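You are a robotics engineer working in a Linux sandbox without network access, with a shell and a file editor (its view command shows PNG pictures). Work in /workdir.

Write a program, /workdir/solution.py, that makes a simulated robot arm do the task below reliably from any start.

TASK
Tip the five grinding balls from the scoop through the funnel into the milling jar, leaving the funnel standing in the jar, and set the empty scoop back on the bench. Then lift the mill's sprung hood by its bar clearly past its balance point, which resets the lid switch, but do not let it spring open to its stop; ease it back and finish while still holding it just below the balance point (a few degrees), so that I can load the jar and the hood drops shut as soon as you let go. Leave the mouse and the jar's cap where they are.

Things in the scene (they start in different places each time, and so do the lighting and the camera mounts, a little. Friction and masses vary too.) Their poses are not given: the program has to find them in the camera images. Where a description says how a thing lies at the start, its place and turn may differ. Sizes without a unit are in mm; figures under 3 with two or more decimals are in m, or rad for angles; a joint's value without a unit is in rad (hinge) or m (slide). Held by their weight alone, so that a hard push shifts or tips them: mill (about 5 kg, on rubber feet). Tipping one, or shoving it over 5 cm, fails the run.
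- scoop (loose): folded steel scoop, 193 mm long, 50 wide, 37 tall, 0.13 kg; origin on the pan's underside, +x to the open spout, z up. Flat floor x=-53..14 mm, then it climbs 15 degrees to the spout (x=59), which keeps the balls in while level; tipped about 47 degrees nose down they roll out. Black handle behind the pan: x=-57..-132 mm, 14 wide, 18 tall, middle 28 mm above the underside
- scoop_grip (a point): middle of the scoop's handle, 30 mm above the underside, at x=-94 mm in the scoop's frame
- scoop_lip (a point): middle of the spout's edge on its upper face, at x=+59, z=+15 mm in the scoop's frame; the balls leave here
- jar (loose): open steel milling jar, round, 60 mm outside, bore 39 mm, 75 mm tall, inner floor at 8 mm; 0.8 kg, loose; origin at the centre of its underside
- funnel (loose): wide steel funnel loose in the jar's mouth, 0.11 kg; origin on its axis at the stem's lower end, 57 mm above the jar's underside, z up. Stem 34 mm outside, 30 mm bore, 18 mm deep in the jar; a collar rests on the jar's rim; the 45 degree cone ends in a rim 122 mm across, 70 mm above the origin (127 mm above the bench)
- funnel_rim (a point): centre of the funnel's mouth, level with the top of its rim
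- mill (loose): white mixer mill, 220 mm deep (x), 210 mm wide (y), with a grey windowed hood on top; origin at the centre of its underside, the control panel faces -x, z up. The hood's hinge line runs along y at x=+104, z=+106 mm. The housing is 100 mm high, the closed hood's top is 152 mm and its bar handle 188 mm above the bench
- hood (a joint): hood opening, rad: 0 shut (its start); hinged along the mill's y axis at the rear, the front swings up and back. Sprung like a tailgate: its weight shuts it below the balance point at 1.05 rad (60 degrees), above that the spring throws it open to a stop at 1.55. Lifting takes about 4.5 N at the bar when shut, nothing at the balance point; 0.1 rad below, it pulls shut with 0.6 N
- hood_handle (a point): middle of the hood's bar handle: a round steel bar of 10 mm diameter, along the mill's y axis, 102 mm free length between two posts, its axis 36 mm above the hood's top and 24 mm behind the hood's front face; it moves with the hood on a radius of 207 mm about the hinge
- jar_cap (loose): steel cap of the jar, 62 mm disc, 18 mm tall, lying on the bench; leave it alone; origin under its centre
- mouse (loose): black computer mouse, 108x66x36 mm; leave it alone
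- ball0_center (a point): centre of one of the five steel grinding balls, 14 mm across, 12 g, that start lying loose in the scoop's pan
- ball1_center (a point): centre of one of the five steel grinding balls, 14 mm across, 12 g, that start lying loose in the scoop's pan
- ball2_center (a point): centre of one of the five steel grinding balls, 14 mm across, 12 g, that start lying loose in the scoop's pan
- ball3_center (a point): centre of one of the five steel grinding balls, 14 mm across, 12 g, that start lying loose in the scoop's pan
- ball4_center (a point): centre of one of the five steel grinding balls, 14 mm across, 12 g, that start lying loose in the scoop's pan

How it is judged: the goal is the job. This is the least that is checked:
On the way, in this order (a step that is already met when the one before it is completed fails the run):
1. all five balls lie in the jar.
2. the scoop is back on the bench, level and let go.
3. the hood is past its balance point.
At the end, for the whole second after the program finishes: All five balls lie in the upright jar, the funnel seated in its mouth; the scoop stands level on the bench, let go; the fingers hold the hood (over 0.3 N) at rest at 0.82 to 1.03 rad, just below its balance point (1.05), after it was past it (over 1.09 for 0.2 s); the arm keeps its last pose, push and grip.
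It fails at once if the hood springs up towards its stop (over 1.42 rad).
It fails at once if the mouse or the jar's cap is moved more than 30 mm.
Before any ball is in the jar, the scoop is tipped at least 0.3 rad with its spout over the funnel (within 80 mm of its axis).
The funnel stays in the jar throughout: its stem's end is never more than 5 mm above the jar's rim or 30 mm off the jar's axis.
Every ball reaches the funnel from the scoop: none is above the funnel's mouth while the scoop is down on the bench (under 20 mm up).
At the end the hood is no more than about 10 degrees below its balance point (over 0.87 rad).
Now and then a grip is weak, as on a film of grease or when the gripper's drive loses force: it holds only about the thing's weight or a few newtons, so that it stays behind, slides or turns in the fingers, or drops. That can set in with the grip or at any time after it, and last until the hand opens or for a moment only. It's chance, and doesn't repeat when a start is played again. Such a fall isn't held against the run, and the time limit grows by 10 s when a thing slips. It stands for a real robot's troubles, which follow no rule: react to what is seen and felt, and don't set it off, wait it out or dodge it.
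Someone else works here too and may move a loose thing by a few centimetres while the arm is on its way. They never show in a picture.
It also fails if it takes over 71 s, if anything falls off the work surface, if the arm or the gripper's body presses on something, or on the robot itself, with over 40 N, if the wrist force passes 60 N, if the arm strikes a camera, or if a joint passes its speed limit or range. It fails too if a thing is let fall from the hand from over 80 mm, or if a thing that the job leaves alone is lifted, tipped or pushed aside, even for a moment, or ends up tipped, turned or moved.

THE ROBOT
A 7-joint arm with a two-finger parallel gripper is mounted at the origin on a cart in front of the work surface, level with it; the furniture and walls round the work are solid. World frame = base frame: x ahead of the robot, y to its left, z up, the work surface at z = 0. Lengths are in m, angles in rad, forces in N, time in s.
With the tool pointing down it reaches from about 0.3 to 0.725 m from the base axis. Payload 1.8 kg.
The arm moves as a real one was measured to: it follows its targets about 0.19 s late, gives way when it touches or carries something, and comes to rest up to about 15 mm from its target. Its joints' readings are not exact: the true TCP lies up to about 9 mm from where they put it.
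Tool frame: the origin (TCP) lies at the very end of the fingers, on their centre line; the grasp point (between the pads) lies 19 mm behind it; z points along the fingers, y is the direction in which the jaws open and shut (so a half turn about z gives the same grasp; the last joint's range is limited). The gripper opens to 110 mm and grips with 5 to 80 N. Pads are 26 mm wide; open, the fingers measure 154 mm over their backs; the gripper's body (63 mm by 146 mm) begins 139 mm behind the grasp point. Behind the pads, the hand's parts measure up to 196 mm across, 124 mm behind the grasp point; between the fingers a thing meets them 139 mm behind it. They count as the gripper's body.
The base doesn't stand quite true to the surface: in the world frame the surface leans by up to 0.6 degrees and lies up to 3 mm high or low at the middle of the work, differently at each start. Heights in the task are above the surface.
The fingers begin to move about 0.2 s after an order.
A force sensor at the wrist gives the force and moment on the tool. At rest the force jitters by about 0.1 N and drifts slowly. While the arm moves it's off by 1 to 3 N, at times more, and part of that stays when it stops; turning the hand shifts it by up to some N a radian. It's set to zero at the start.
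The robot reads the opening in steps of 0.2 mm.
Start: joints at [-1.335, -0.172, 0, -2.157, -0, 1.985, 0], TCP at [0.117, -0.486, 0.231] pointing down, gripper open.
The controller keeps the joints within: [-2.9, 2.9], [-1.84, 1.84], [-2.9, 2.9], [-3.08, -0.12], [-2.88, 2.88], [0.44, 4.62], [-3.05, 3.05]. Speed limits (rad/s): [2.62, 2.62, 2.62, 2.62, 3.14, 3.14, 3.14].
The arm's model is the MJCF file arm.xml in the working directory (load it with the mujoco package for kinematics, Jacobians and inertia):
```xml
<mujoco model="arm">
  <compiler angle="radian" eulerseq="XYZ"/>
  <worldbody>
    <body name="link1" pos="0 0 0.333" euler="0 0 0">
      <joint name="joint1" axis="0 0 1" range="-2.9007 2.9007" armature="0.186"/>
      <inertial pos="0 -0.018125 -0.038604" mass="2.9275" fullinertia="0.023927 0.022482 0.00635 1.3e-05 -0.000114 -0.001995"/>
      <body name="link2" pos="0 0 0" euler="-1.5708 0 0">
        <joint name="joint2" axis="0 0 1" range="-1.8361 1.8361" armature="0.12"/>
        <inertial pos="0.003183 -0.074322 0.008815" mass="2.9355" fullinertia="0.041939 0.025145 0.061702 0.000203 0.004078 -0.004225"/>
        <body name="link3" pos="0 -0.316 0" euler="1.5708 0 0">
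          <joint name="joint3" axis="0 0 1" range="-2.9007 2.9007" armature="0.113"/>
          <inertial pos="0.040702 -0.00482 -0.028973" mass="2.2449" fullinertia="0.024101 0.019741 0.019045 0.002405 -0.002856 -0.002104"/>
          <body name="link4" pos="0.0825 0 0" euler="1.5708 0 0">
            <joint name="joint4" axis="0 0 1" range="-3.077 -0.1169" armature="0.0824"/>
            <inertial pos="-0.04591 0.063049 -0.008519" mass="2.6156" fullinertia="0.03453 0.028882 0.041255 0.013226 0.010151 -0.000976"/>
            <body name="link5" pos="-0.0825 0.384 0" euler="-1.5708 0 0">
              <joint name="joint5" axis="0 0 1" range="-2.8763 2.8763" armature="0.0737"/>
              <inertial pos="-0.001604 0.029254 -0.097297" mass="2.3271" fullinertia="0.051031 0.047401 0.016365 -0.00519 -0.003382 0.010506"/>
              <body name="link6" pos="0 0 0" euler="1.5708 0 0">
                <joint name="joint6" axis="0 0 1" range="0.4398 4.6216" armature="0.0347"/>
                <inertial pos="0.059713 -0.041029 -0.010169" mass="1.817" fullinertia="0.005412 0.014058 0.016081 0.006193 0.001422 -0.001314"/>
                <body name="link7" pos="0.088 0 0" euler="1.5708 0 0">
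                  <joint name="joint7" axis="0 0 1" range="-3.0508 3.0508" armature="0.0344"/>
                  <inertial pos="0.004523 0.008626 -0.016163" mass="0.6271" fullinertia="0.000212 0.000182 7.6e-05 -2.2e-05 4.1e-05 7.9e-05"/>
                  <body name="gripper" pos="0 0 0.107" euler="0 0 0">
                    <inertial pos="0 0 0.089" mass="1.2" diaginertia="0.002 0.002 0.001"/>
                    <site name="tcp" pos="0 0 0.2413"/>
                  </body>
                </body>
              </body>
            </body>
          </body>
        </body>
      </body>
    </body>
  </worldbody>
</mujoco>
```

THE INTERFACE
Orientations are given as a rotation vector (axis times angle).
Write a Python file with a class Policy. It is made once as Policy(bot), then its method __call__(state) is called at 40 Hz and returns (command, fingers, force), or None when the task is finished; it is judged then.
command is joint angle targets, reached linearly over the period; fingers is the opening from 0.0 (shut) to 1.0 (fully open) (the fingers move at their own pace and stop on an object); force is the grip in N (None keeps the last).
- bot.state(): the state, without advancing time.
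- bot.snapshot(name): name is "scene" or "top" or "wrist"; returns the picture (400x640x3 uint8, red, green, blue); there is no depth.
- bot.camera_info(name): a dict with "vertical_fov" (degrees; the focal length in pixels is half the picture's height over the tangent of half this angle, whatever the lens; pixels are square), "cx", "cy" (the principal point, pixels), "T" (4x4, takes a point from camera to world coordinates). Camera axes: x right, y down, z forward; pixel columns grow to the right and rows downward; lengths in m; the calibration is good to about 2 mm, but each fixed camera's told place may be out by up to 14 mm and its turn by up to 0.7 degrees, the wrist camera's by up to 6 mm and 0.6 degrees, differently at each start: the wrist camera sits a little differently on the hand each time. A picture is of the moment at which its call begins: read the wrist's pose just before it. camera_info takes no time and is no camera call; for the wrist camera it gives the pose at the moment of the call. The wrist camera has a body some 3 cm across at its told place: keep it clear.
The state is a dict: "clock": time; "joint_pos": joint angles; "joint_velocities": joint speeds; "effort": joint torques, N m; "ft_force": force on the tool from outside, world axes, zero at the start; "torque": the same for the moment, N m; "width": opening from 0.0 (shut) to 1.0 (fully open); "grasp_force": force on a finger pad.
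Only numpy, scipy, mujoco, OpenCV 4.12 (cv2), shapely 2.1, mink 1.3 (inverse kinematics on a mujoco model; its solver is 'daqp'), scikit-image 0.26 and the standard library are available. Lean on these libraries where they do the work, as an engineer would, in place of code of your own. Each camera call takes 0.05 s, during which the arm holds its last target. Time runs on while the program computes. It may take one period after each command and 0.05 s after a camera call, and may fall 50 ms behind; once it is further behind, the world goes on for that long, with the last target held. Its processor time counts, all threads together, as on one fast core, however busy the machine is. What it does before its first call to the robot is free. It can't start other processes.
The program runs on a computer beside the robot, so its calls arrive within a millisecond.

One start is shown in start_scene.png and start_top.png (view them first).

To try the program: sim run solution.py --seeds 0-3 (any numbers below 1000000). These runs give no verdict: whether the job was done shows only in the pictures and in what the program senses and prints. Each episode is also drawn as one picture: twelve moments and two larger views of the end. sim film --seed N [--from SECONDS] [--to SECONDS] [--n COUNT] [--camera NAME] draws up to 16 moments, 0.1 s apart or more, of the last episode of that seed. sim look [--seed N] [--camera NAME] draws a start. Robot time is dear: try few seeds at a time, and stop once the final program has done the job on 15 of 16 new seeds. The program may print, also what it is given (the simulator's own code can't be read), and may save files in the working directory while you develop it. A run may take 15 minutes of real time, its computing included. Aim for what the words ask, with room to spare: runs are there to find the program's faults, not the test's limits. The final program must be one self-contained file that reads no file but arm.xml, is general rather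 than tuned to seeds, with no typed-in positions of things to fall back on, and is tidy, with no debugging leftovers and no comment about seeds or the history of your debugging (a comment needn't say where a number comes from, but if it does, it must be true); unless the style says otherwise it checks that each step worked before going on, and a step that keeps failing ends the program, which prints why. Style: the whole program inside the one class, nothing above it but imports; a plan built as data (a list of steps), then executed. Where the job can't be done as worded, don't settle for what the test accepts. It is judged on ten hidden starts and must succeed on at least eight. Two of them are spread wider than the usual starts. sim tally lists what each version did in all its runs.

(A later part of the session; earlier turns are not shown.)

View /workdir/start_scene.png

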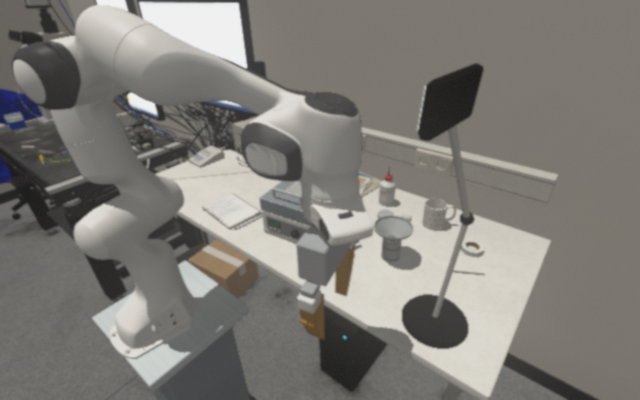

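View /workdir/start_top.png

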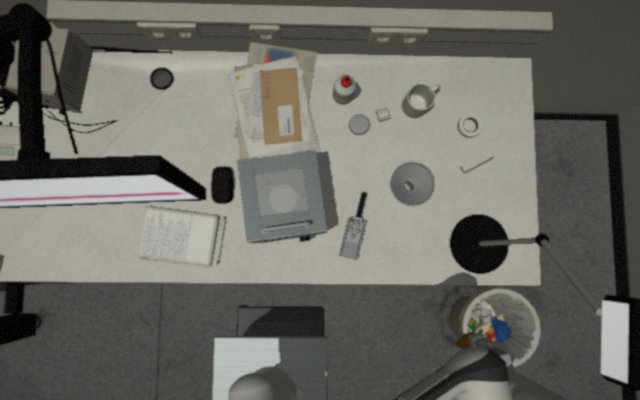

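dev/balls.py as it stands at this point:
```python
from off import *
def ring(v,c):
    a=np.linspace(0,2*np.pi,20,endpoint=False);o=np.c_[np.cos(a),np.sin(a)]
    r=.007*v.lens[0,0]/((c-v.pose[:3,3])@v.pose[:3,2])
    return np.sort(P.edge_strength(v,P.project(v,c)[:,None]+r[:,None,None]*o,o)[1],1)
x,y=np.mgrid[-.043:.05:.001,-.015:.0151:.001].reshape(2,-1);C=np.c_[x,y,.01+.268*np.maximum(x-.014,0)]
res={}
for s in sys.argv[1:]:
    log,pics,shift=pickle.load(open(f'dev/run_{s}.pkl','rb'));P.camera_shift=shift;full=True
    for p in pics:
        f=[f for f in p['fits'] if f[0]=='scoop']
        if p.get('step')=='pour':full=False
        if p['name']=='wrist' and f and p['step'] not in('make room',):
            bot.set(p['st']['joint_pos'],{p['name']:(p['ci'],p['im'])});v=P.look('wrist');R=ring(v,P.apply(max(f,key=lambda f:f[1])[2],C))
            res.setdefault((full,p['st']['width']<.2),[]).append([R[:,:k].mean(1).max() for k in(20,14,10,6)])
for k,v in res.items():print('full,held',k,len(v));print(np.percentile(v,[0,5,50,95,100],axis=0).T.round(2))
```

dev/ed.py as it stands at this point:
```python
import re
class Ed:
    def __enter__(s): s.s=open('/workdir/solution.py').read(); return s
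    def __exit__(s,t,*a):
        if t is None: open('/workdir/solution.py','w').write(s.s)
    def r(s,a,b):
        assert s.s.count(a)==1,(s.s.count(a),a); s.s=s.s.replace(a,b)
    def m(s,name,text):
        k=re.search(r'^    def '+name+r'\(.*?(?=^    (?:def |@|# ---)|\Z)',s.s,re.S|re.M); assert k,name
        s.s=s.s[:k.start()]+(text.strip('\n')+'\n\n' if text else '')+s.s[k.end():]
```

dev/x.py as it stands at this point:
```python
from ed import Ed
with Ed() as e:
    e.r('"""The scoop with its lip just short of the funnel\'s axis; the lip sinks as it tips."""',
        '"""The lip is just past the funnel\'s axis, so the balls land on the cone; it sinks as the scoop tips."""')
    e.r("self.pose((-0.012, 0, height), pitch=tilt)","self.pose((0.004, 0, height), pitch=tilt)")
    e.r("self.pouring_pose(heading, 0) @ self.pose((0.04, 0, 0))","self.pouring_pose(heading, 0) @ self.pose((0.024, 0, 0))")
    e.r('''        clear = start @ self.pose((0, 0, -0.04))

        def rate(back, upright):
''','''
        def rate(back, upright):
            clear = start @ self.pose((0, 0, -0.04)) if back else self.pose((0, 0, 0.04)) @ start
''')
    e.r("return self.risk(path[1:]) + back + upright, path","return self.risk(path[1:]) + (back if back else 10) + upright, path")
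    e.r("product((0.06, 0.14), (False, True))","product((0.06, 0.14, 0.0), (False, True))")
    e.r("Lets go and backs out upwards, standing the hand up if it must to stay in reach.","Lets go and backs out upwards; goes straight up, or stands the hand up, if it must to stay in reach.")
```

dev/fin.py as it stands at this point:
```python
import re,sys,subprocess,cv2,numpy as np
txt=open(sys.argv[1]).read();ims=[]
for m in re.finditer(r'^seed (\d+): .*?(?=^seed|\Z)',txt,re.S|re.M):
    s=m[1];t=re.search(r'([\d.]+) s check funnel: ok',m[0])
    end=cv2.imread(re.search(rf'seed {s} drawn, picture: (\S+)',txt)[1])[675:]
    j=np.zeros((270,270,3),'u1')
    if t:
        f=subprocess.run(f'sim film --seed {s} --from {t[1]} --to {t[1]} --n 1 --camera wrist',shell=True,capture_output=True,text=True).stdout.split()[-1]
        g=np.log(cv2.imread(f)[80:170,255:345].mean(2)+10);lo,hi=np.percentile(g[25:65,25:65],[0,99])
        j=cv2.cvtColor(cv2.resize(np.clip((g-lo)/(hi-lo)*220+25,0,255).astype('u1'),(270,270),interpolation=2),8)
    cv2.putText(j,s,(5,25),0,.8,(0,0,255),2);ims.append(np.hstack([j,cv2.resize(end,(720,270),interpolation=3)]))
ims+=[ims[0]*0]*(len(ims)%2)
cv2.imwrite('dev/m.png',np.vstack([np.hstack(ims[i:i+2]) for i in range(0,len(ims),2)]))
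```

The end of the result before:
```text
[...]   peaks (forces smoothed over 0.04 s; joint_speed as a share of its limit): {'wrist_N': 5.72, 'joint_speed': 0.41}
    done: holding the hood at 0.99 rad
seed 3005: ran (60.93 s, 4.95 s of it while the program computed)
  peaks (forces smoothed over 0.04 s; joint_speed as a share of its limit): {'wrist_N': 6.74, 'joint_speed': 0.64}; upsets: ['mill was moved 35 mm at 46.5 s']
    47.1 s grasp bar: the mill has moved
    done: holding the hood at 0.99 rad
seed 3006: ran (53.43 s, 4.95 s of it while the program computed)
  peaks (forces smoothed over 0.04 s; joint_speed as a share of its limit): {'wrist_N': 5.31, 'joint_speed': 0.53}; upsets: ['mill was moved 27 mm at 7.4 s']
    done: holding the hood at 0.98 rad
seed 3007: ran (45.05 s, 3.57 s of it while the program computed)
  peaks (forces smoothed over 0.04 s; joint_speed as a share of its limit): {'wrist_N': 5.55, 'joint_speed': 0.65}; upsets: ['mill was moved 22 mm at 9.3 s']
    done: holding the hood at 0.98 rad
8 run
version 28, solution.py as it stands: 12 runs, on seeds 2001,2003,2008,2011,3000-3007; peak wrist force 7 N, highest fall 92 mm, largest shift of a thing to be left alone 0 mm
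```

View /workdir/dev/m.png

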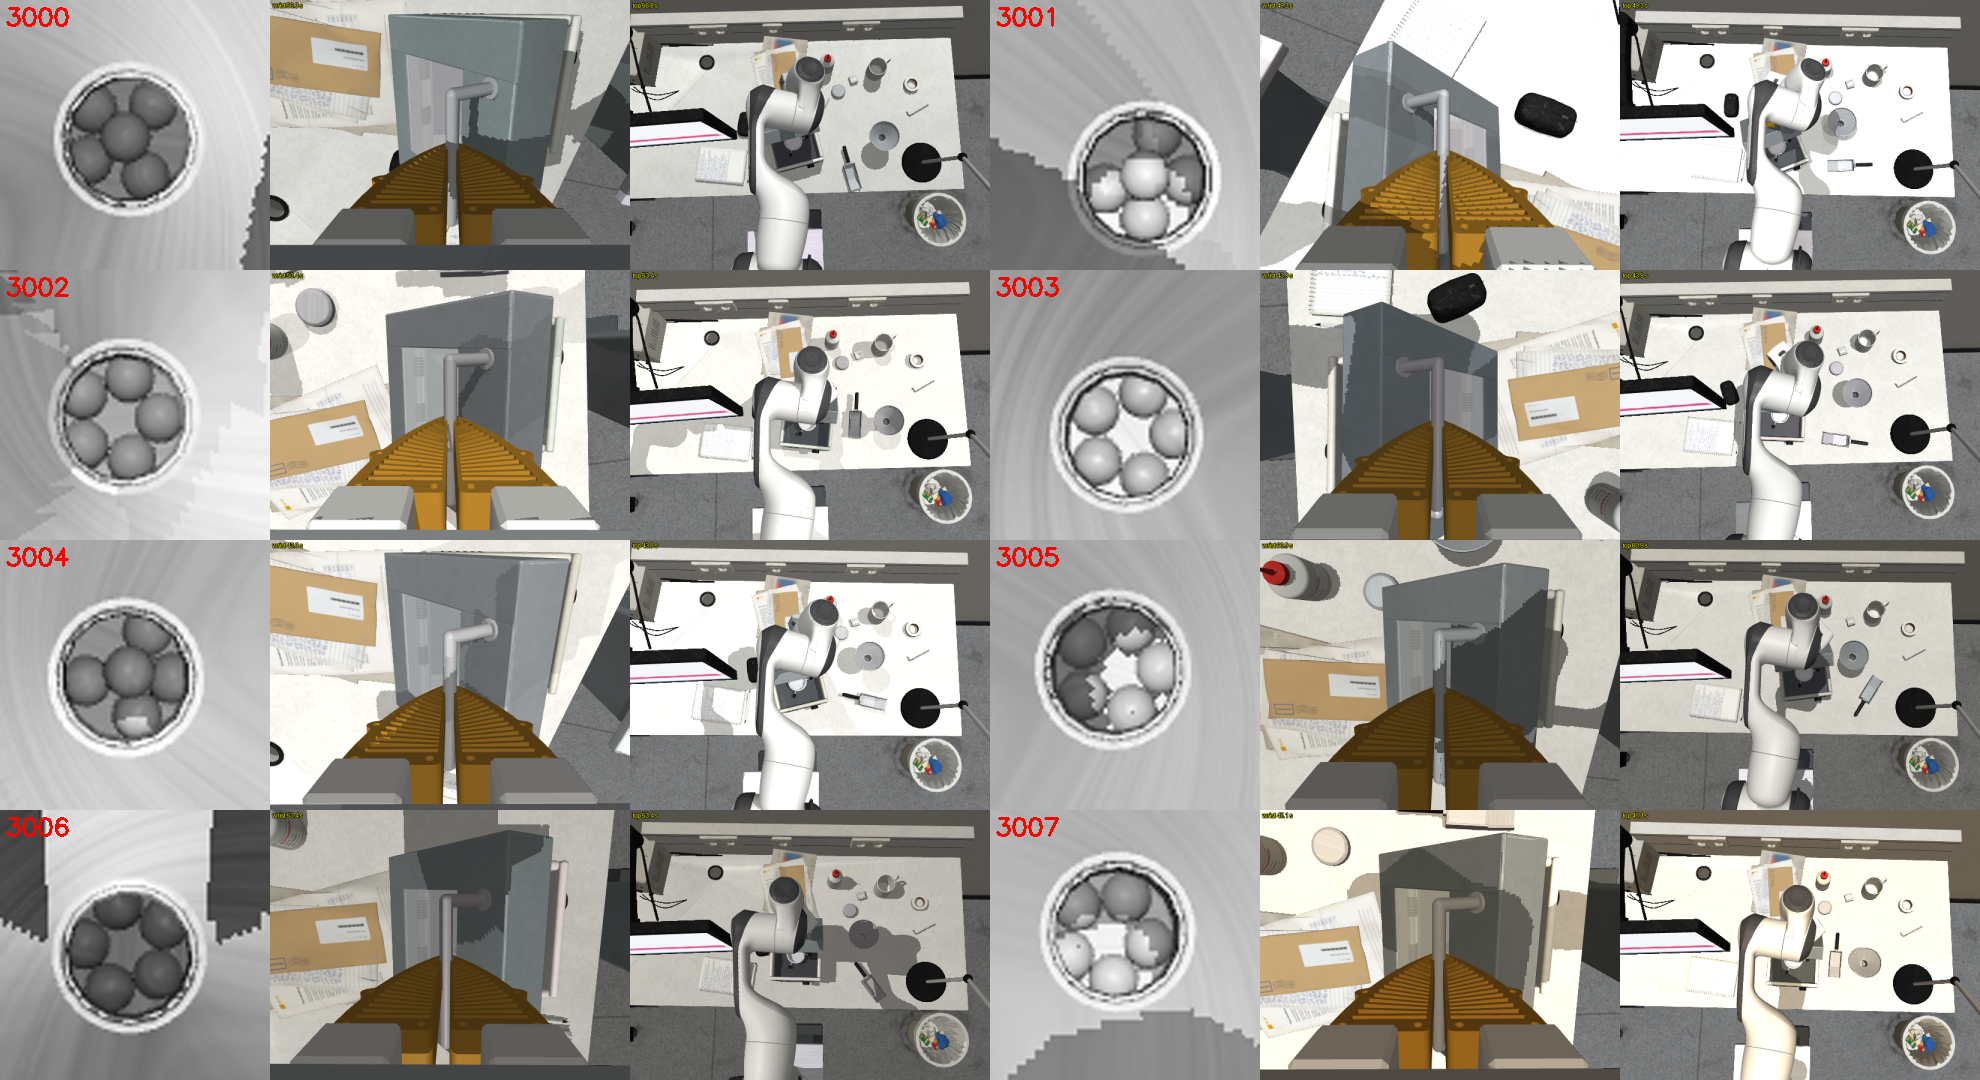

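```bash
cd /workdir && cat > dev/p.py <<'EOF'
import re,sys,subprocess,cv2,numpy as np
txt=open('dev/o3.txt').read()
for m in re.finditer(r'^seed (\d+): .*?(?=^seed|\Z)',txt,re.S|re.M):
    s=m[1];t=float(re.findall(r'([\d.]+) s carry scoop: ok',m[0])[-1])
    f=subprocess.run(f'sim film --seed {s} --from {t+2.5:.1f} --to {t+4.0:.1f} --n 16 --camera wrist',shell=True,capture_output=True,text=True).stdout.split()[-1]
    im=cv2.imread(f);print(s,t,f,im.shape);cv2.imwrite(f'dev/p{s}.png',im)
EOF
python dev/p.py
```

View /workdir/dev/p3003.png

```text
3000 27.8 /workdir/pics/part_42_3000.png (900, 1200, 3)
3001 21.9 /workdir/pics/part_43_3001.png (900, 1200, 3)
3002 23.9 /workdir/pics/part_44_3002.png (900, 1200, 3)
3003 13.6 /workdir/pics/part_45_3003.png (900, 1200, 3)
3004 14.0 /workdir/pics/part_46_3004.png (900, 1200, 3)
3005 26.9 /workdir/pics/part_47_3005.png (900, 1200, 3)
3006 24.2 /workdir/pics/part_48_3006.png (900, 1200, 3)
3007 14.4 /workdir/pics/part_49_3007.png (900, 1200, 3)
```

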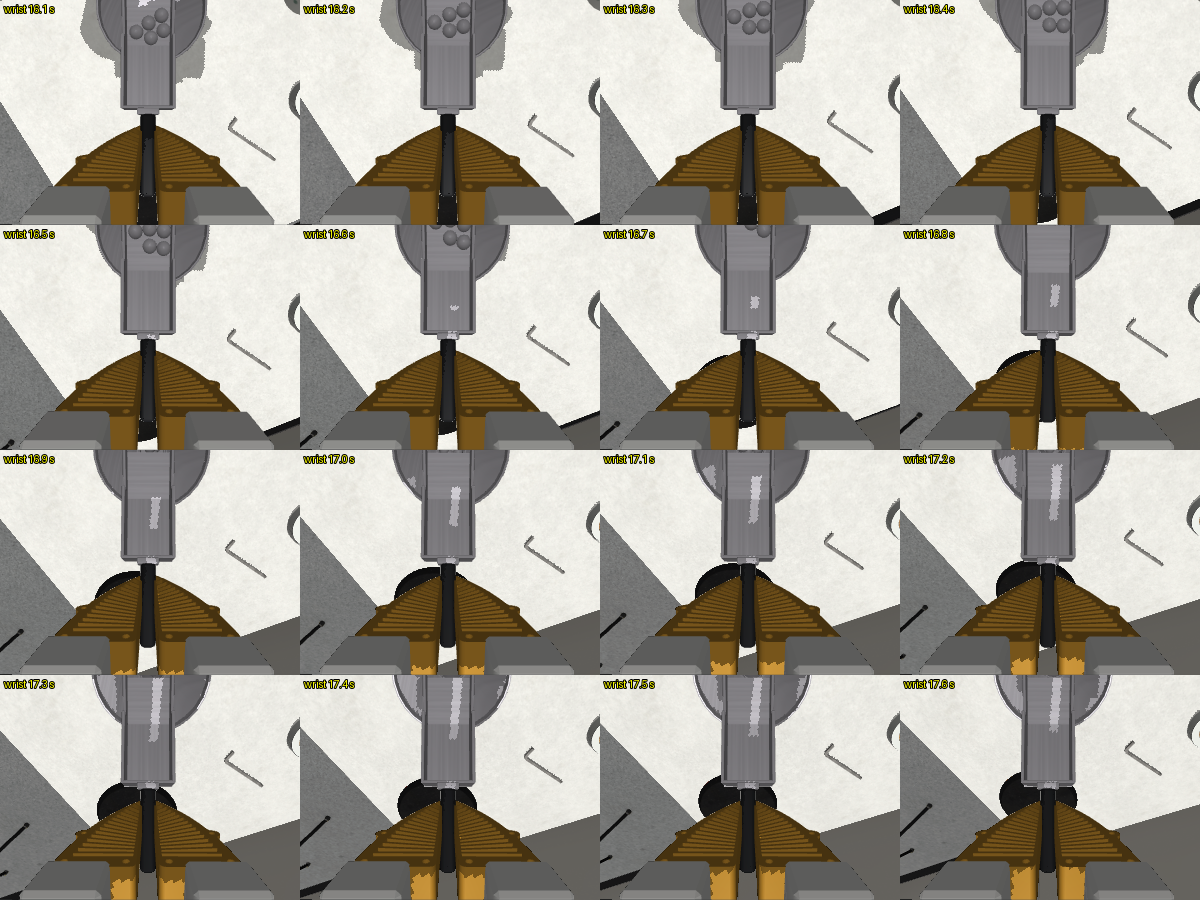

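```bash
cd /workdir && cat > dev/p.py <<'EOF'
import re,sys,subprocess,cv2,numpy as np
txt=open('dev/o3.txt').read();ims=[]
for m in re.finditer(r'^seed (\d+): .*?(?=^seed|\Z)',txt,re.S|re.M):
    s=m[1];t=float(re.findall(r'([\d.]+) s carry scoop: ok',m[0])[-1])+3.05
    row=[]
    for c in('top','scene'):
        f=subprocess.run(f'sim film --seed {s} --from {t:.1f} --to {t:.1f} --n 1 --camera {c}',shell=True,capture_output=True,text=True).stdout.split()[-1]
        im=cv2.imread(f)
        if c=='top': im=cv2.resize(im[150:330,320:500],(450,450),interpolation=2)
        row.append(cv2.resize(im,(int(450*im.shape[1]/im.shape[0]),450)))
    ims.append(np.hstack(row))
cv2.imwrite('dev/a.png',np.vstack([np.hstack(ims[i:i+2]) for i in range(0,8,2)]))
EOF
python dev/p.py
```

View /workdir/dev/a.png

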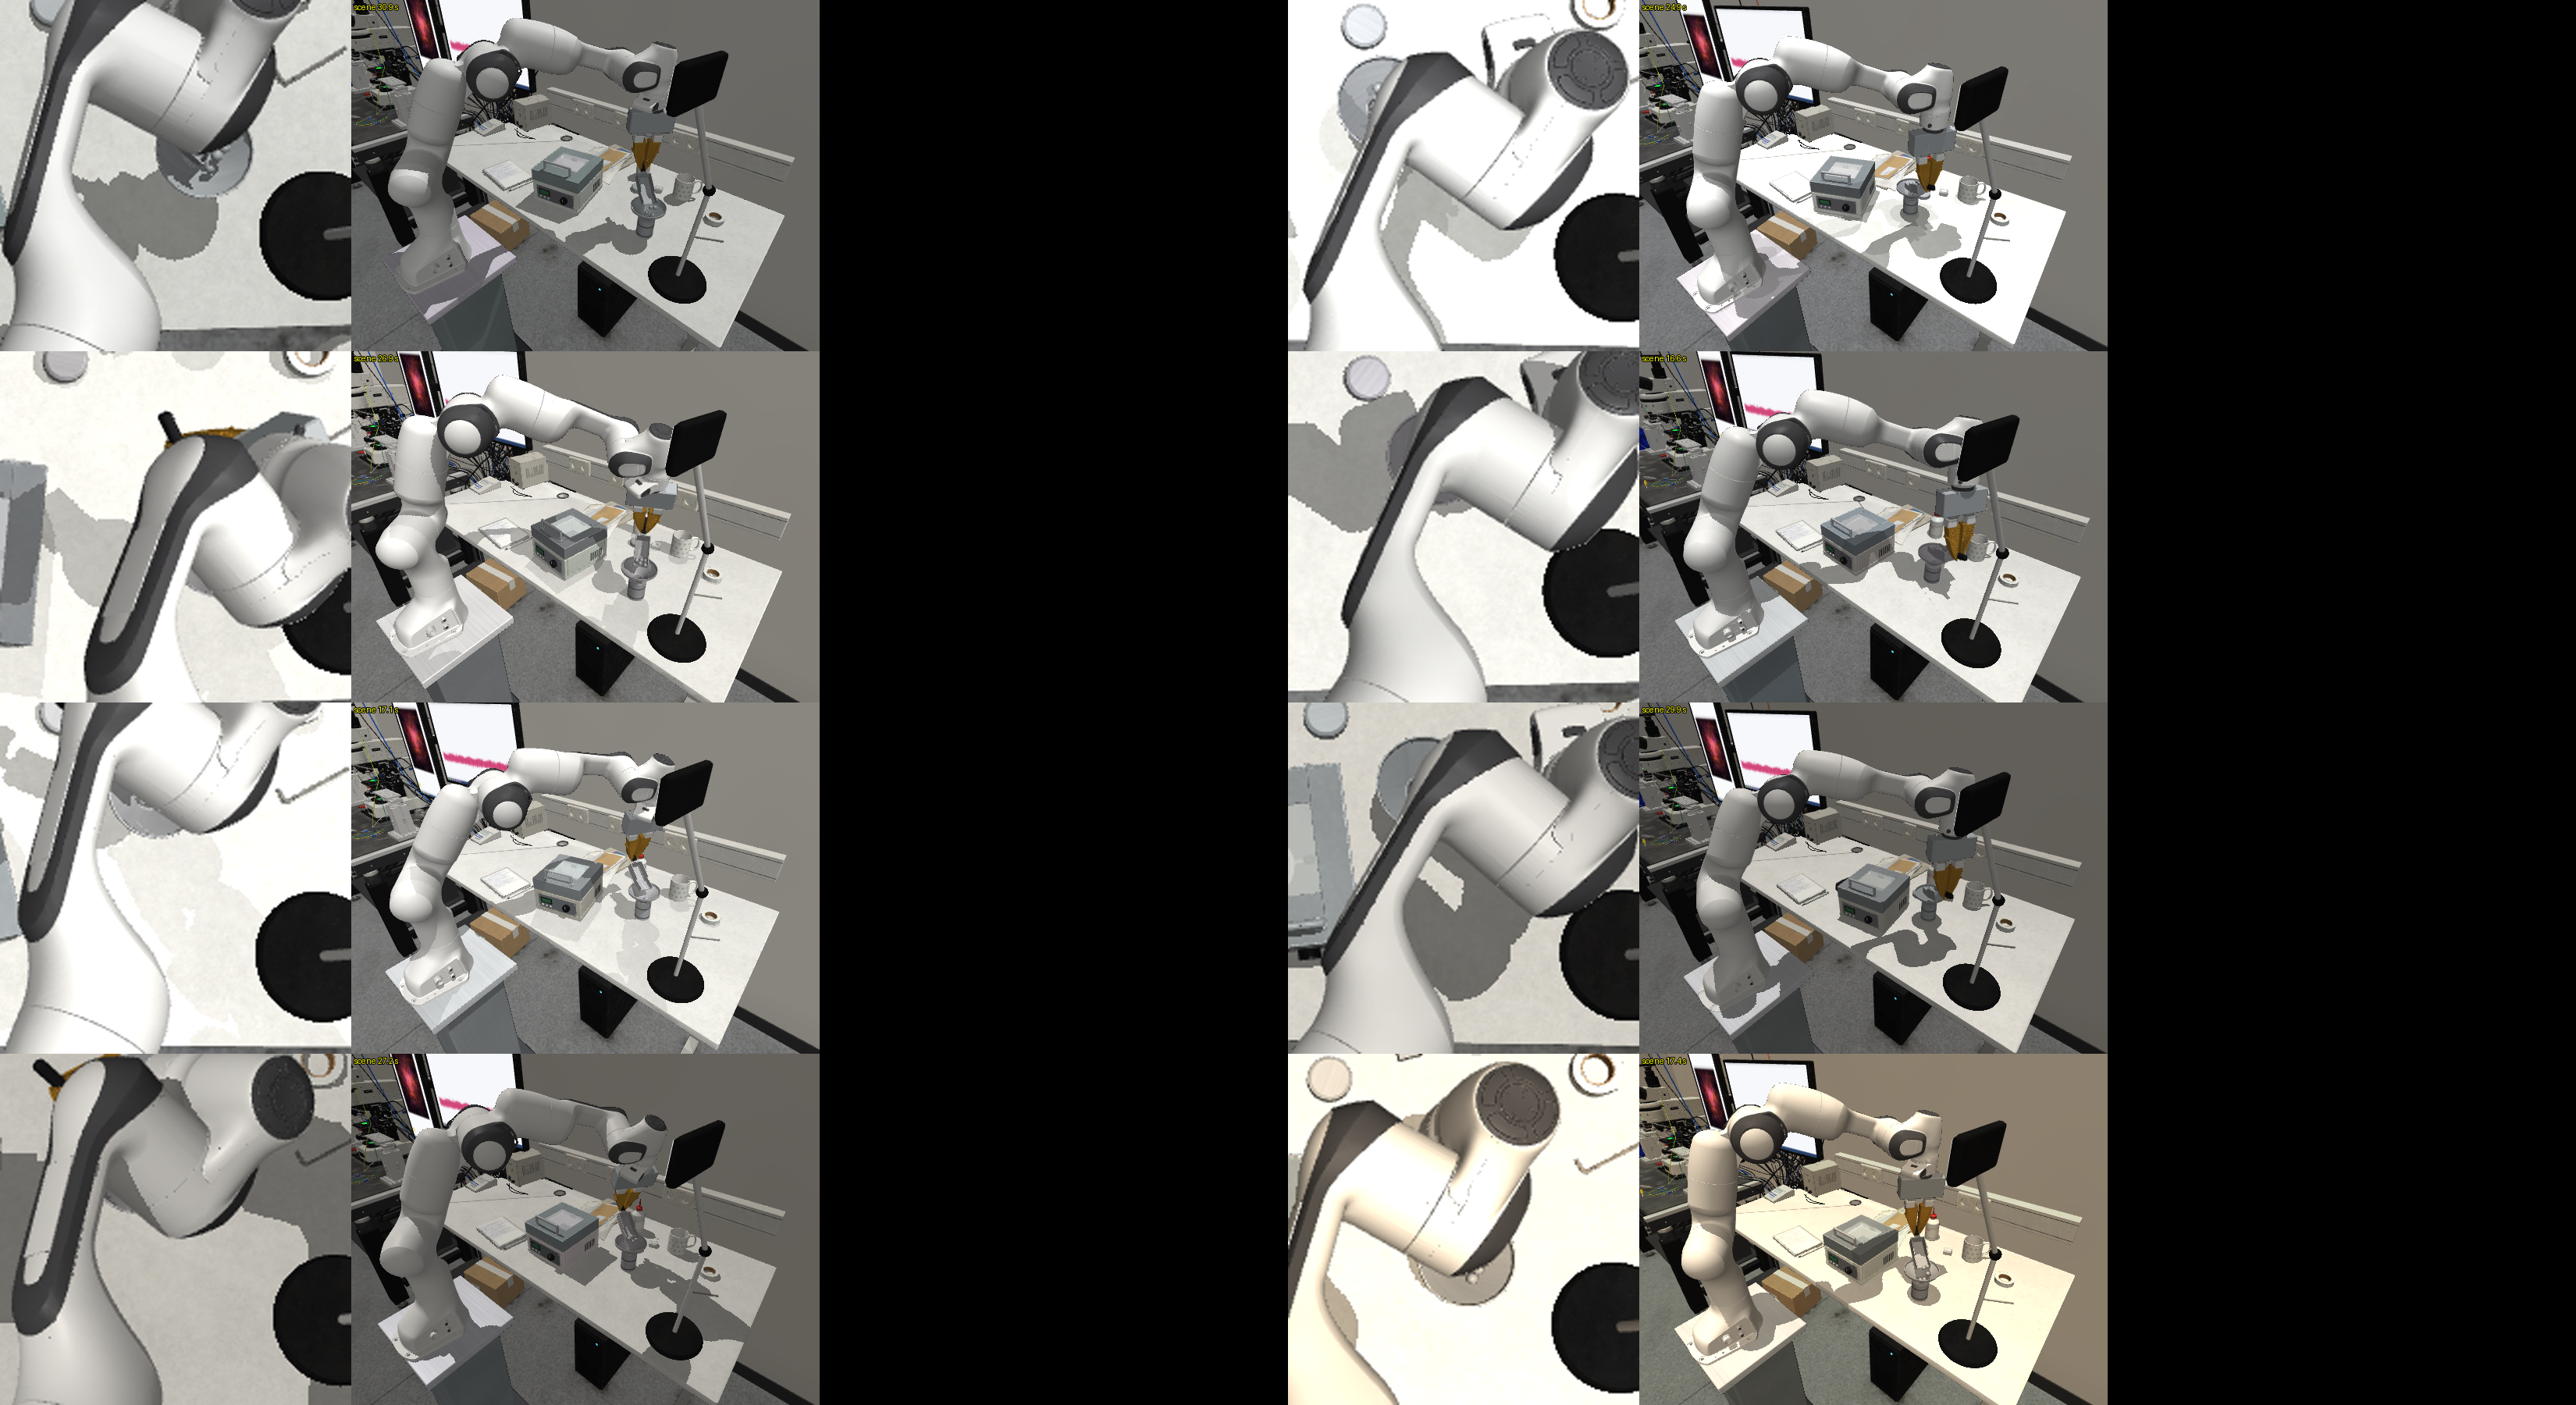

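```bash
cd /workdir && cat > dev/balls.py <<'EOF'
import mujoco,numpy as np
from multiprocessing import Pool
from scipy.spatial.transform import Rotation as R
def q(r): return ' '.join(map(str,np.roll(r.as_quat(),1)))
def ring(r0,z0,r1,z1,n=16,t=.001):
    s='';L=np.hypot(r1-r0,z1-z0);a=np.arctan2(r1-r0,z1-z0)
    for k in range(n):
        rz=R.from_euler('z',2*np.pi*k/n);r=rz*R.from_euler('y',a)
        p=rz.apply([(r0+r1)/2,0,(z0+z1)/2])+r.apply([t,0,0])
        s+=f'<geom type="box" size="{t} {max(r0,r1)*np.tan(np.pi/n)} {L/2}" pos="{p[0]} {p[1]} {p[2]}" quat="{q(r)}"/>'
    return s
def run(a):
    x0,dz,seed=a;g=np.random.default_rng(seed)
    balls=''.join('<body><freejoint/><geom type="sphere" size=".007" mass=".012"/></body>' for _ in range(5))
    m=mujoco.MjModel.from_xml_string(f'''<mujoco><compiler angle="radian"/><option timestep=".001" cone="elliptic"/>
<default><geom condim="6" friction="{g.uniform(.2,.5)} .001 {g.uniform(.0001,.001)}" solref=".004 1"/></default><worldbody>
<geom type="plane" size="1 1 1" pos="0 0 .008"/>{ring(.0195,.008,.0195,.075,t=.004)}{ring(.015,.057,.015,.082)}{ring(.015,.082,.06,.127)}
<body mocap="true"><geom type="box" size=".034 .025 .0015" pos="-.02 0 .0015"/><geom type="box" size=".0233 .025 .0015" pos=".0369 0 .0075" euler="0 -.2618 0"/>
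<geom type="box" size=".057 .0015 .015" pos="0 .0235 .015"/><geom type="box" size=".057 .0015 .015" pos="0 -.0235 .015"/><geom type="box" size=".0015 .025 .015" pos="-.055 0 .015"/></body>{balls}</worldbody></mujoco>''')
    d=mujoco.MjData(m);e=g.normal(0,.003,3);sag=g.uniform(0,.12)
    def put(u):
        t=.9*u*u*(3-2*u);r=R.from_euler('y',t);G=np.array([-.08,0,.028])
        p=np.array([x0,0,.127+(.043-dz)*np.exp(-2.5*t)+dz])+e-r.apply([.059,0,.015])
        r2=R.from_euler('y',t+sag*u);d.mocap_pos[0]=p+r.apply(G)-r2.apply(G);d.mocap_quat[0]=np.roll(r2.as_quat(),1)
    put(0);P=[]
    while len(P)<5:
        P=[]
        for _ in range(100):
            p=np.array([g.uniform(-.045,.01),g.uniform(-.0145,.0145),.0101])
            if len(P)<5 and all(np.linalg.norm(p-o)>.0142 for o in P):P.append(p)
    for i,p in enumerate(P): d.qpos[7*i:7*i+3]=p+d.mocap_pos[0]
    top=d.qpos[2::7].copy();best=(0,0)
    for k in range(4200):
        put(min(k/3600,1));mujoco.mj_step(m,d);z=d.qpos[2::7]
        c=np.isin(m.ngeom-5+np.arange(5),d.contact.geom);top=np.where(c,z,np.maximum(top,z))
        i=(top-z).argmax();best=max(best,(top[i]-z[i],top[i]))
    return *best,(z>.05).any(),(np.hypot(d.qpos[0::7],d.qpos[1::7])>.062).any()
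if __name__=='__main__':
  with Pool() as p:
    for x0,dz in[(-.012,0),(.004,0),(.012,0),(.018,0),(.012,-.01),(-.035,0)]:
        r=np.array(p.map(run,[(x0,dz,s) for s in range(120)]));b=r[:,0]>.08
        print(x0,dz,'fall pct',np.round(np.percentile(r[:,0],[10,50,90,100])*1e3),'>80:',b.sum(),'from z',np.round(r[b,1][:8]*1e3),'jam',r[:,2].sum(),'out',r[:,3].sum(),flush=True)
EOF
time OMP_NUM_THREADS=1 python dev/balls.py
```

```text
-0.012 0 fall pct [ 53.  60.  75. 133.] >80: 11 from z [136. 147. 146. 148. 142. 141. 138. 141.] jam 0.0 out 0.0
0.004 0 fall pct [44. 48. 55. 61.] >80: 0 from z [] jam 0.0 out 0.0
0.012 0 fall pct [42. 47. 52. 58.] >80: 0 from z [] jam 0.0 out 0.0
0.018 0 fall pct [43. 47. 51. 64.] >80: 0 from z [] jam 0.0 out 0.0
0.012 -0.01 fall pct [42. 47. 54. 59.] >80: 0 from z [] jam 0.0 out 0.0
-0.035 0 fall pct [ 50.  57.  68. 140.] >80: 8 from z [153. 147. 149. 141. 140. 146. 143. 146.] jam 0.0 out 0.0

real	1m8.595s
user	4m12.192s
sys	0m0.153s
```

```bash
cd /workdir && cat > dev/x.py <<'EOF'
from ed import Ed
with Ed() as e:
    e.r("self.pose((0.004, 0, height), pitch=tilt)","self.pose((0.012, 0, height), pitch=tilt)")
    e.r("self.pouring_pose(heading, 0) @ self.pose((0.024, 0, 0))","self.pouring_pose(heading, 0) @ self.pose((0.016, 0, 0))")
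EOF
python dev/x.py && sim run solution.py --seeds 4000-4007 > dev/o4.txt; grep -v ": ok\|drawn\|printed" dev/o4.txt; sim tally | tail -1; python dev/fin.py dev/o4.txt
```

View /workdir/dev/m.png

```text
seed 4000: ran (44.11 s, 3.48 s of it while the program computed)
  peaks (forces smoothed over 0.04 s; joint_speed as a share of its limit): {'wrist_N': 5.77, 'joint_speed': 0.48}
    done: holding the hood at 0.97 rad
seed 4001: ran (56.19 s, 4.77 s of it while the program computed)
  peaks (forces smoothed over 0.04 s; joint_speed as a share of its limit): {'wrist_N': 7.12, 'joint_speed': 0.51}
    done: holding the hood at 0.98 rad
seed 4002: ran (54.88 s, 5.03 s of it while the program computed)
  peaks (forces smoothed over 0.04 s; joint_speed as a share of its limit): {'wrist_N': 5.67, 'joint_speed': 0.45}; upsets: ['mill was moved 17 mm at 5.4 s']
    done: holding the hood at 0.99 rad
seed 4003: ran (61.1 s, 6.3 s of it while the program computed)
  peaks (forces smoothed over 0.04 s; joint_speed as a share of its limit): {'wrist_N': 5.64, 'joint_speed': 0.46}
    9.8 s make room: the grip gave way
    done: holding the hood at 0.97 rad
seed 4004: ran (43.85 s, 3.7 s of it while the program computed)
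  peaks (forces smoothed over 0.04 s; joint_speed as a share of its limit): {'wrist_N': 5.84, 'joint_speed': 0.43}; upsets: ['mill was moved 32 mm at 30.2 s']
    done: holding the hood at 0.98 rad
seed 4005: ran (51.93 s, 4.98 s of it while the program computed)
  peaks (forces smoothed over 0.04 s; joint_speed as a share of its limit): {'wrist_N': 5.74, 'joint_speed': 0.53}
    done: holding the hood at 0.99 rad
seed 4006: ran (52.93 s, 4.8 s of it while the program computed)
  peaks (forces smoothed over 0.04 s; joint_speed as a share of its limit): {'wrist_N': 5.69, 'joint_speed': 0.64}
    done: holding the hood at 0.98 rad
seed 4007: ran (54.68 s, 5.06 s of it while the program computed)
  peaks (forces smoothed over 0.04 s; joint_speed as a share of its limit): {'wrist_N': 5.87, 'joint_speed': 0.4}; upsets: ['mill was moved 26 mm at 41.4 s']
    done: holding the hood at 0.99 rad
8 run
version 29, solution.py as it stands: 8 runs, on seeds 4000-4007; peak wrist force 7 N, highest fall 62 mm, largest shift of a thing to be left alone 0 mm
```

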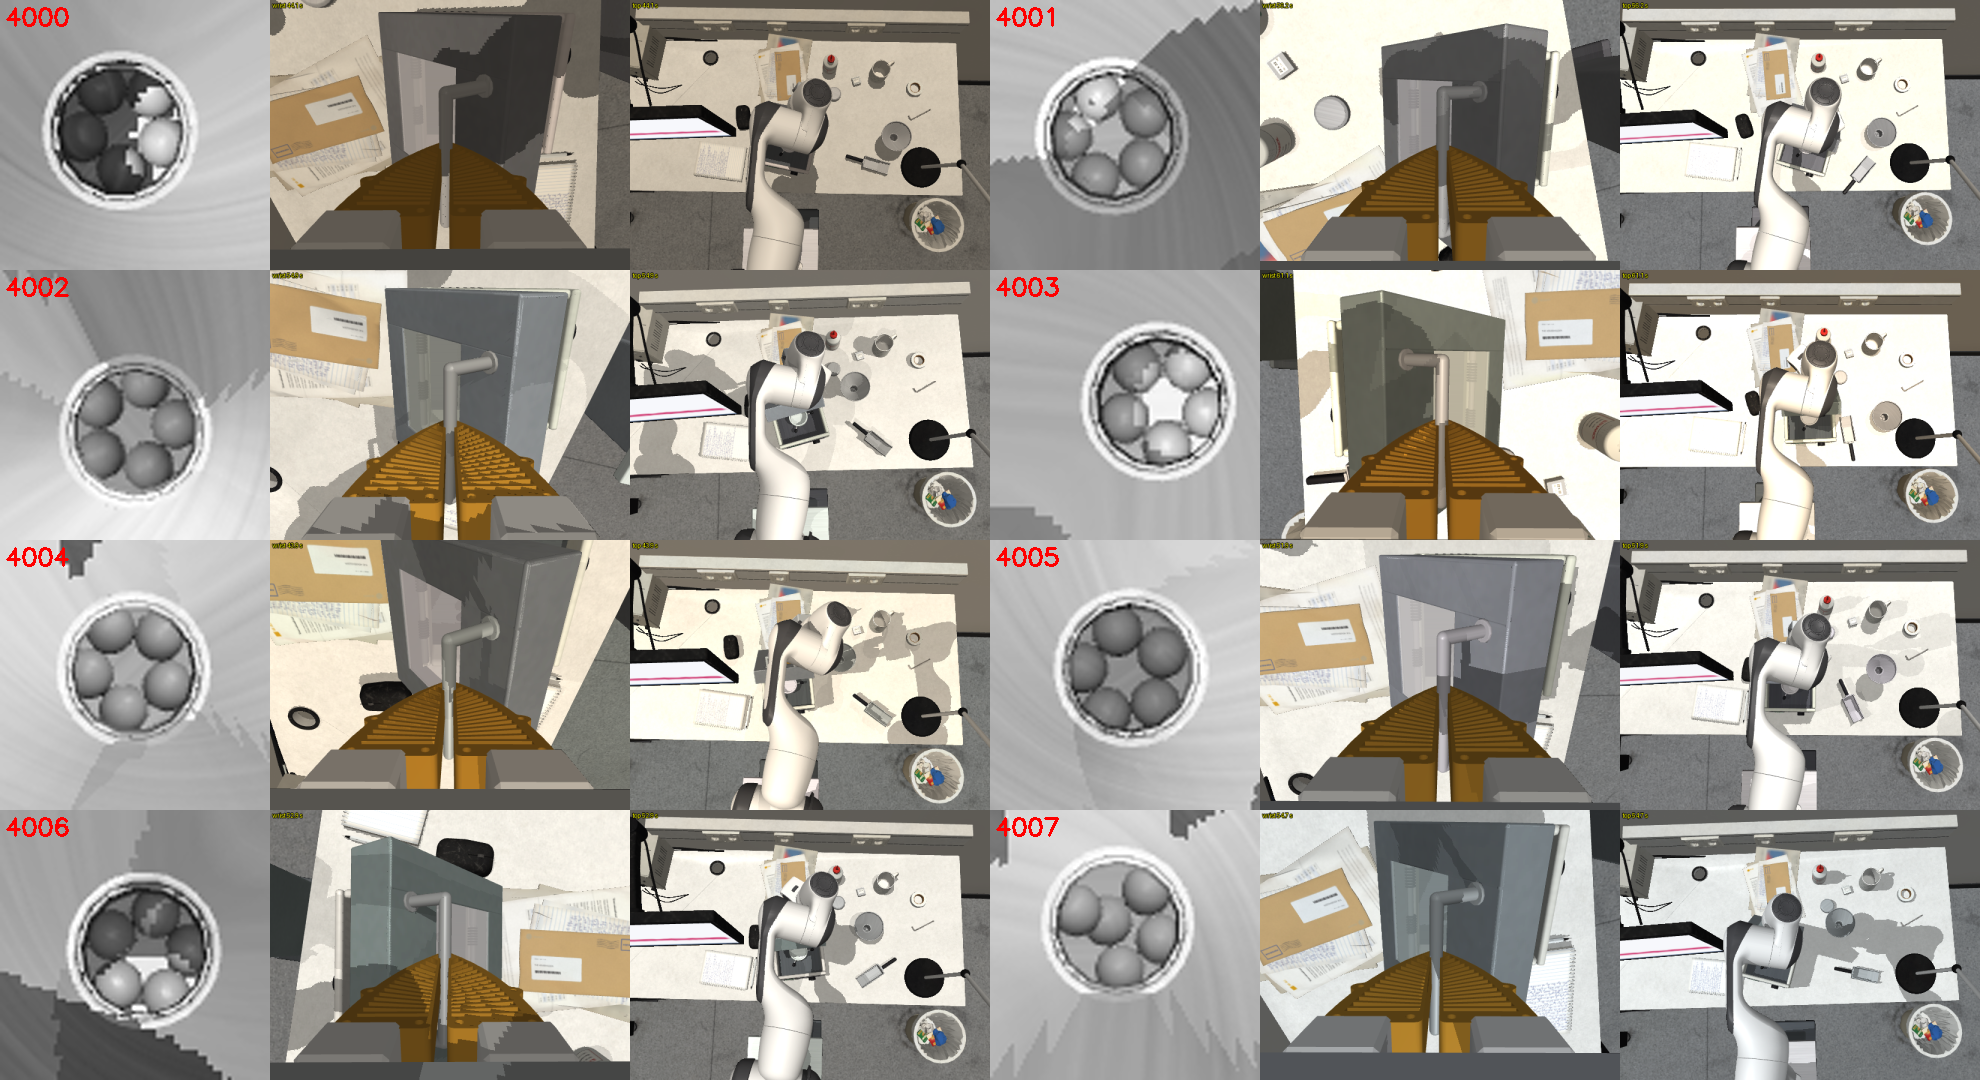

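```bash
cd /workdir && cp $(sim film --seed 4004 --from 43.8 --to 43.8 --n 1 --camera scene | awk '{print $NF}' | tail -1) dev/a.png; sim run solution.py --seeds 4008-4015 > dev/o5.txt; grep -v ": ok\|drawn\|printed" dev/o5.txt; sim tally | tail -1; python dev/fin.py dev/o5.txt
```

View /workdir/dev/m.png

View /workdir/dev/a.png

```text
seed 4008: ran (56.7 s, 4.03 s of it while the program computed)
  peaks (forces smoothed over 0.04 s; joint_speed as a share of its limit): {'wrist_N': 5.45, 'joint_speed': 0.63}
    10.1 s lift scoop: the grip gave way
    done: holding the hood at 0.97 rad
seed 4009: ran (42.56 s, 3.73 s of it while the program computed)
  peaks (forces smoothed over 0.04 s; joint_speed as a share of its limit): {'wrist_N': 5.67, 'joint_speed': 0.64}
    done: holding the hood at 0.98 rad
seed 4010: ran (52.61 s, 4.36 s of it while the program computed)
  peaks (forces smoothed over 0.04 s; joint_speed as a share of its limit): {'wrist_N': 5.72, 'joint_speed': 0.53}; upsets: ['mill was moved 19 mm at 40.0 s']
    10.0 s lift scoop: the grip gave way
    done: holding the hood at 0.98 rad
seed 4011: ran (59.84 s, 5.32 s of it while the program computed)
  peaks (forces smoothed over 0.04 s; joint_speed as a share of its limit): {'wrist_N': 5.85, 'joint_speed': 0.64}; upsets: ['mill was moved 21 mm at 45.6 s']
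    46.1 s grasp bar: the mill has moved
    done: holding the hood at 0.97 rad
seed 4012: ran (56.74 s, 4.94 s of it while the program computed)
  peaks (forces smoothed over 0.04 s; joint_speed as a share of its limit): {'wrist_N': 5.84, 'joint_speed': 0.63}
    done: holding the hood at 0.98 rad
seed 4013: ran (56.55 s, 4.7 s of it while the program computed)
  peaks (forces smoothed over 0.04 s; joint_speed as a share of its limit): {'wrist_N': 7.35, 'joint_speed': 0.65}
    done: holding the hood at 0.99 rad
seed 4014: ran (58.53 s, 5.41 s of it while the program computed)
  peaks (forces smoothed over 0.04 s; joint_speed as a share of its limit): {'wrist_N': 6.87, 'joint_speed': 0.56}; upsets: ['mill was moved 34 mm at 44.1 s']
    44.7 s grasp bar: the mill has moved
    done: holding the hood at 0.99 rad
seed 4015: ran (42.78 s, 3.92 s of it while the program computed)
  peaks (forces smoothed over 0.04 s; joint_speed as a share of its limit): {'wrist_N': 5.97, 'joint_speed': 0.52}
    done: holding the hood at 0.98 rad
8 run
version 29, solution.py as it stands: 16 runs, on seeds 4000-4015; peak wrist force 7 N, highest fall 95 mm, largest shift of a thing to be left alone 0 mm
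```

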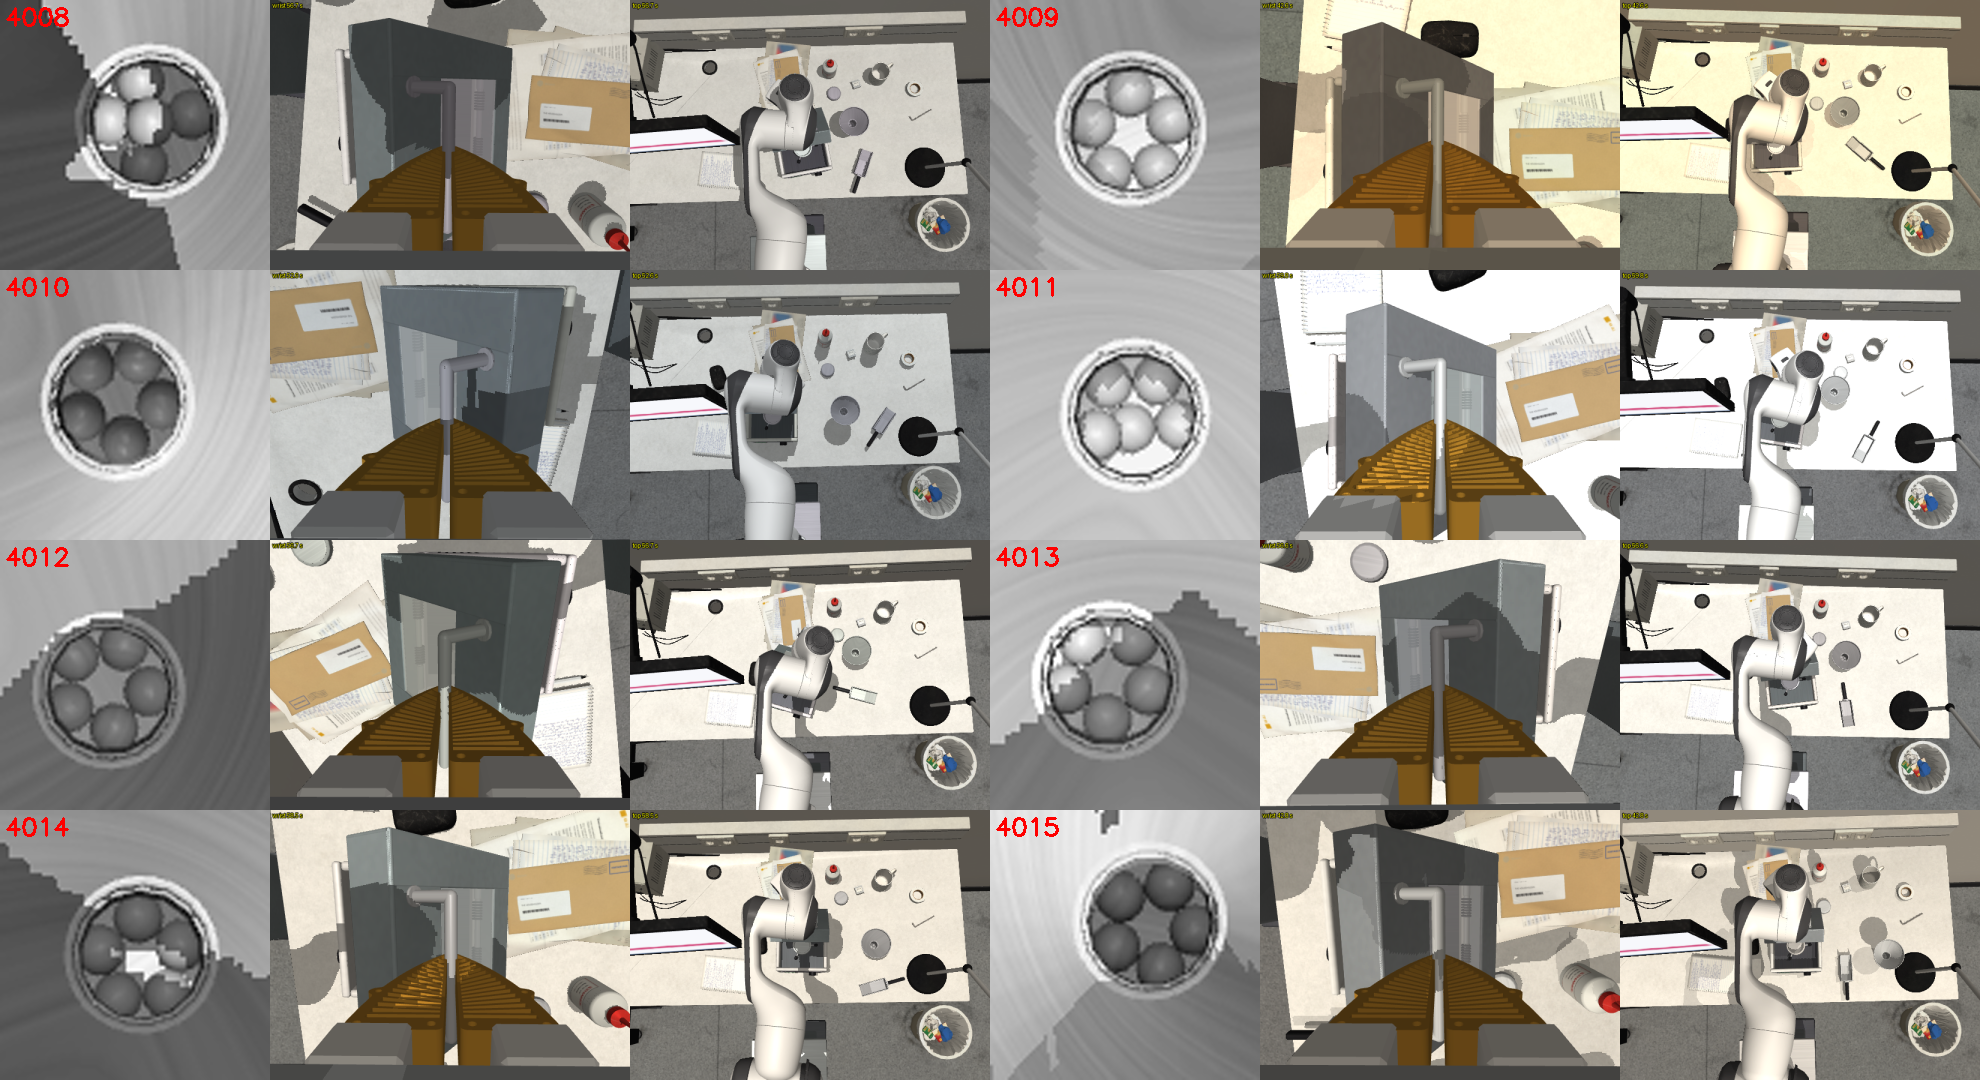

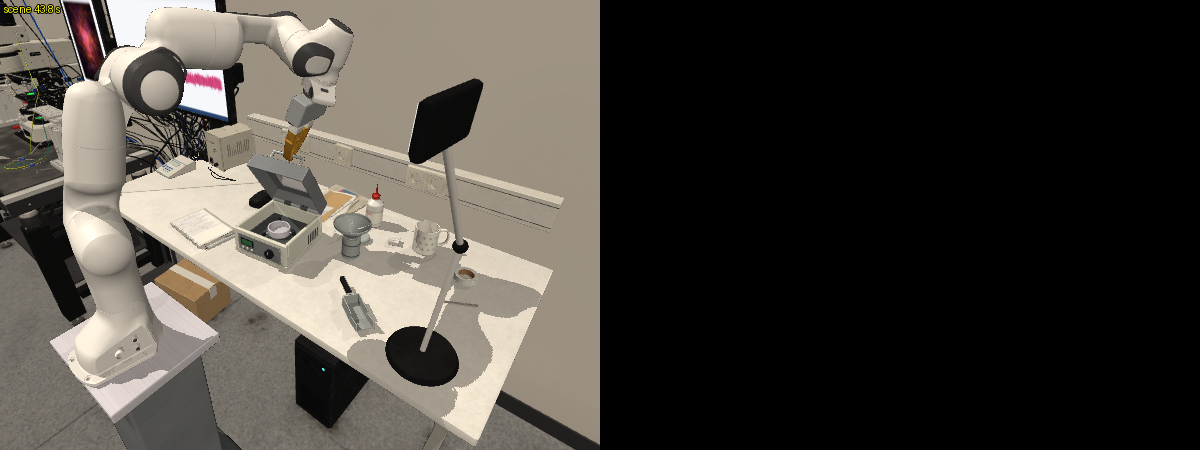

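```bash
cd /workdir && f=$(sim film --seed 4014 --from 58.5 --to 58.5 --n 1 --camera scene | awk '{print $NF}' | tail -1); python -c "
import cv2;cv2.imwrite('dev/a.png',cv2.resize(cv2.imread('$f')[130:410,210:510],None,fx=3,fy=3,interpolation=2))"; awk 'length>120' solution.py; sed -n 197,206p solution.py; sim tally | tail -3
```

View /workdir/dev/a.png

```text
    def pouring_pose(self, heading, tilt):
        """The lip is just past the funnel's axis, so the balls land on the cone; it sinks as the scoop tips."""
        height = self.RIM_HEIGHT + 0.043 * np.exp(-2.5 * tilt)
        return (self.pose(self.things["funnel"][:3, 3], heading)
                @ self.pose((0.012, 0, height), pitch=tilt) @ self.pose(-np.array(self.LIP)))

    def sighting_pose(self, heading):
        """The pan over the funnel, a little nose up to keep the balls at the back."""
        return self.pouring_pose(heading, 0) @ self.pose((0.016, 0, 0)) @ self.pitched(self.GRIP_POINT, -0.1)

version 27, solution.py: 16 runs, on seeds 2000-2015; peak wrist force 9 N, highest fall 111 mm, largest shift of a thing to be left alone 0 mm
version 28, solution.py: 12 runs, on seeds 2001,2003,2008,2011,3000-3007; peak wrist force 7 N, highest fall 92 mm, largest shift of a thing to be left alone 0 mm
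version 29, solution.py as it stands: 16 runs, on seeds 4000-4015; peak wrist force 7 N, highest fall 95 mm, largest shift of a thing to be left alone 0 mm
```

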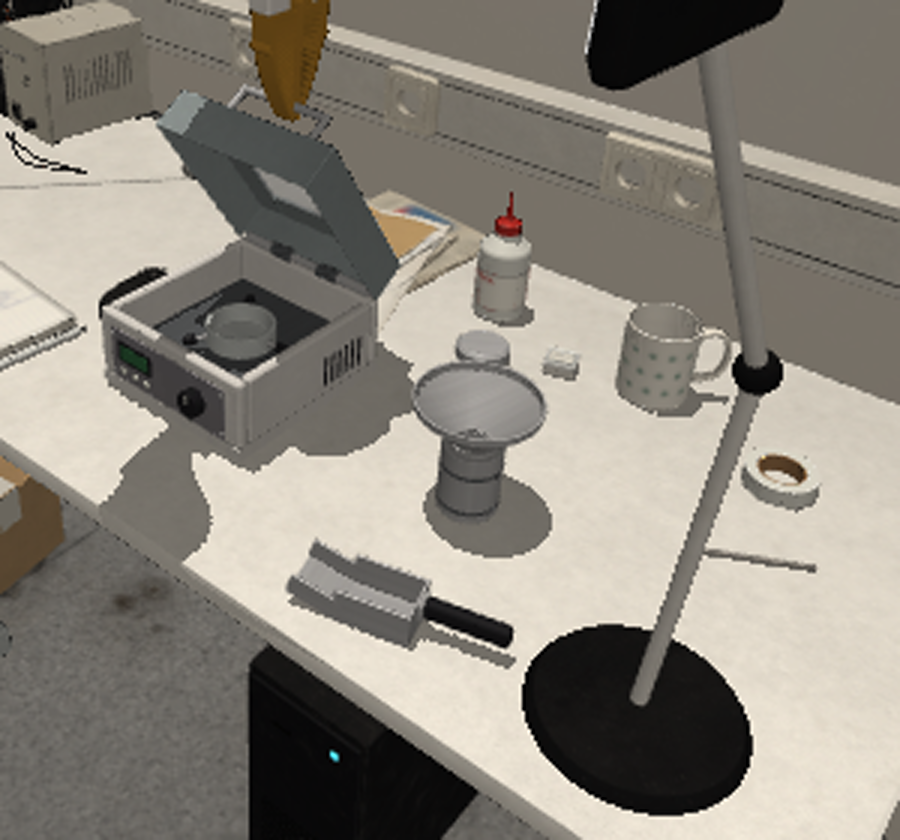

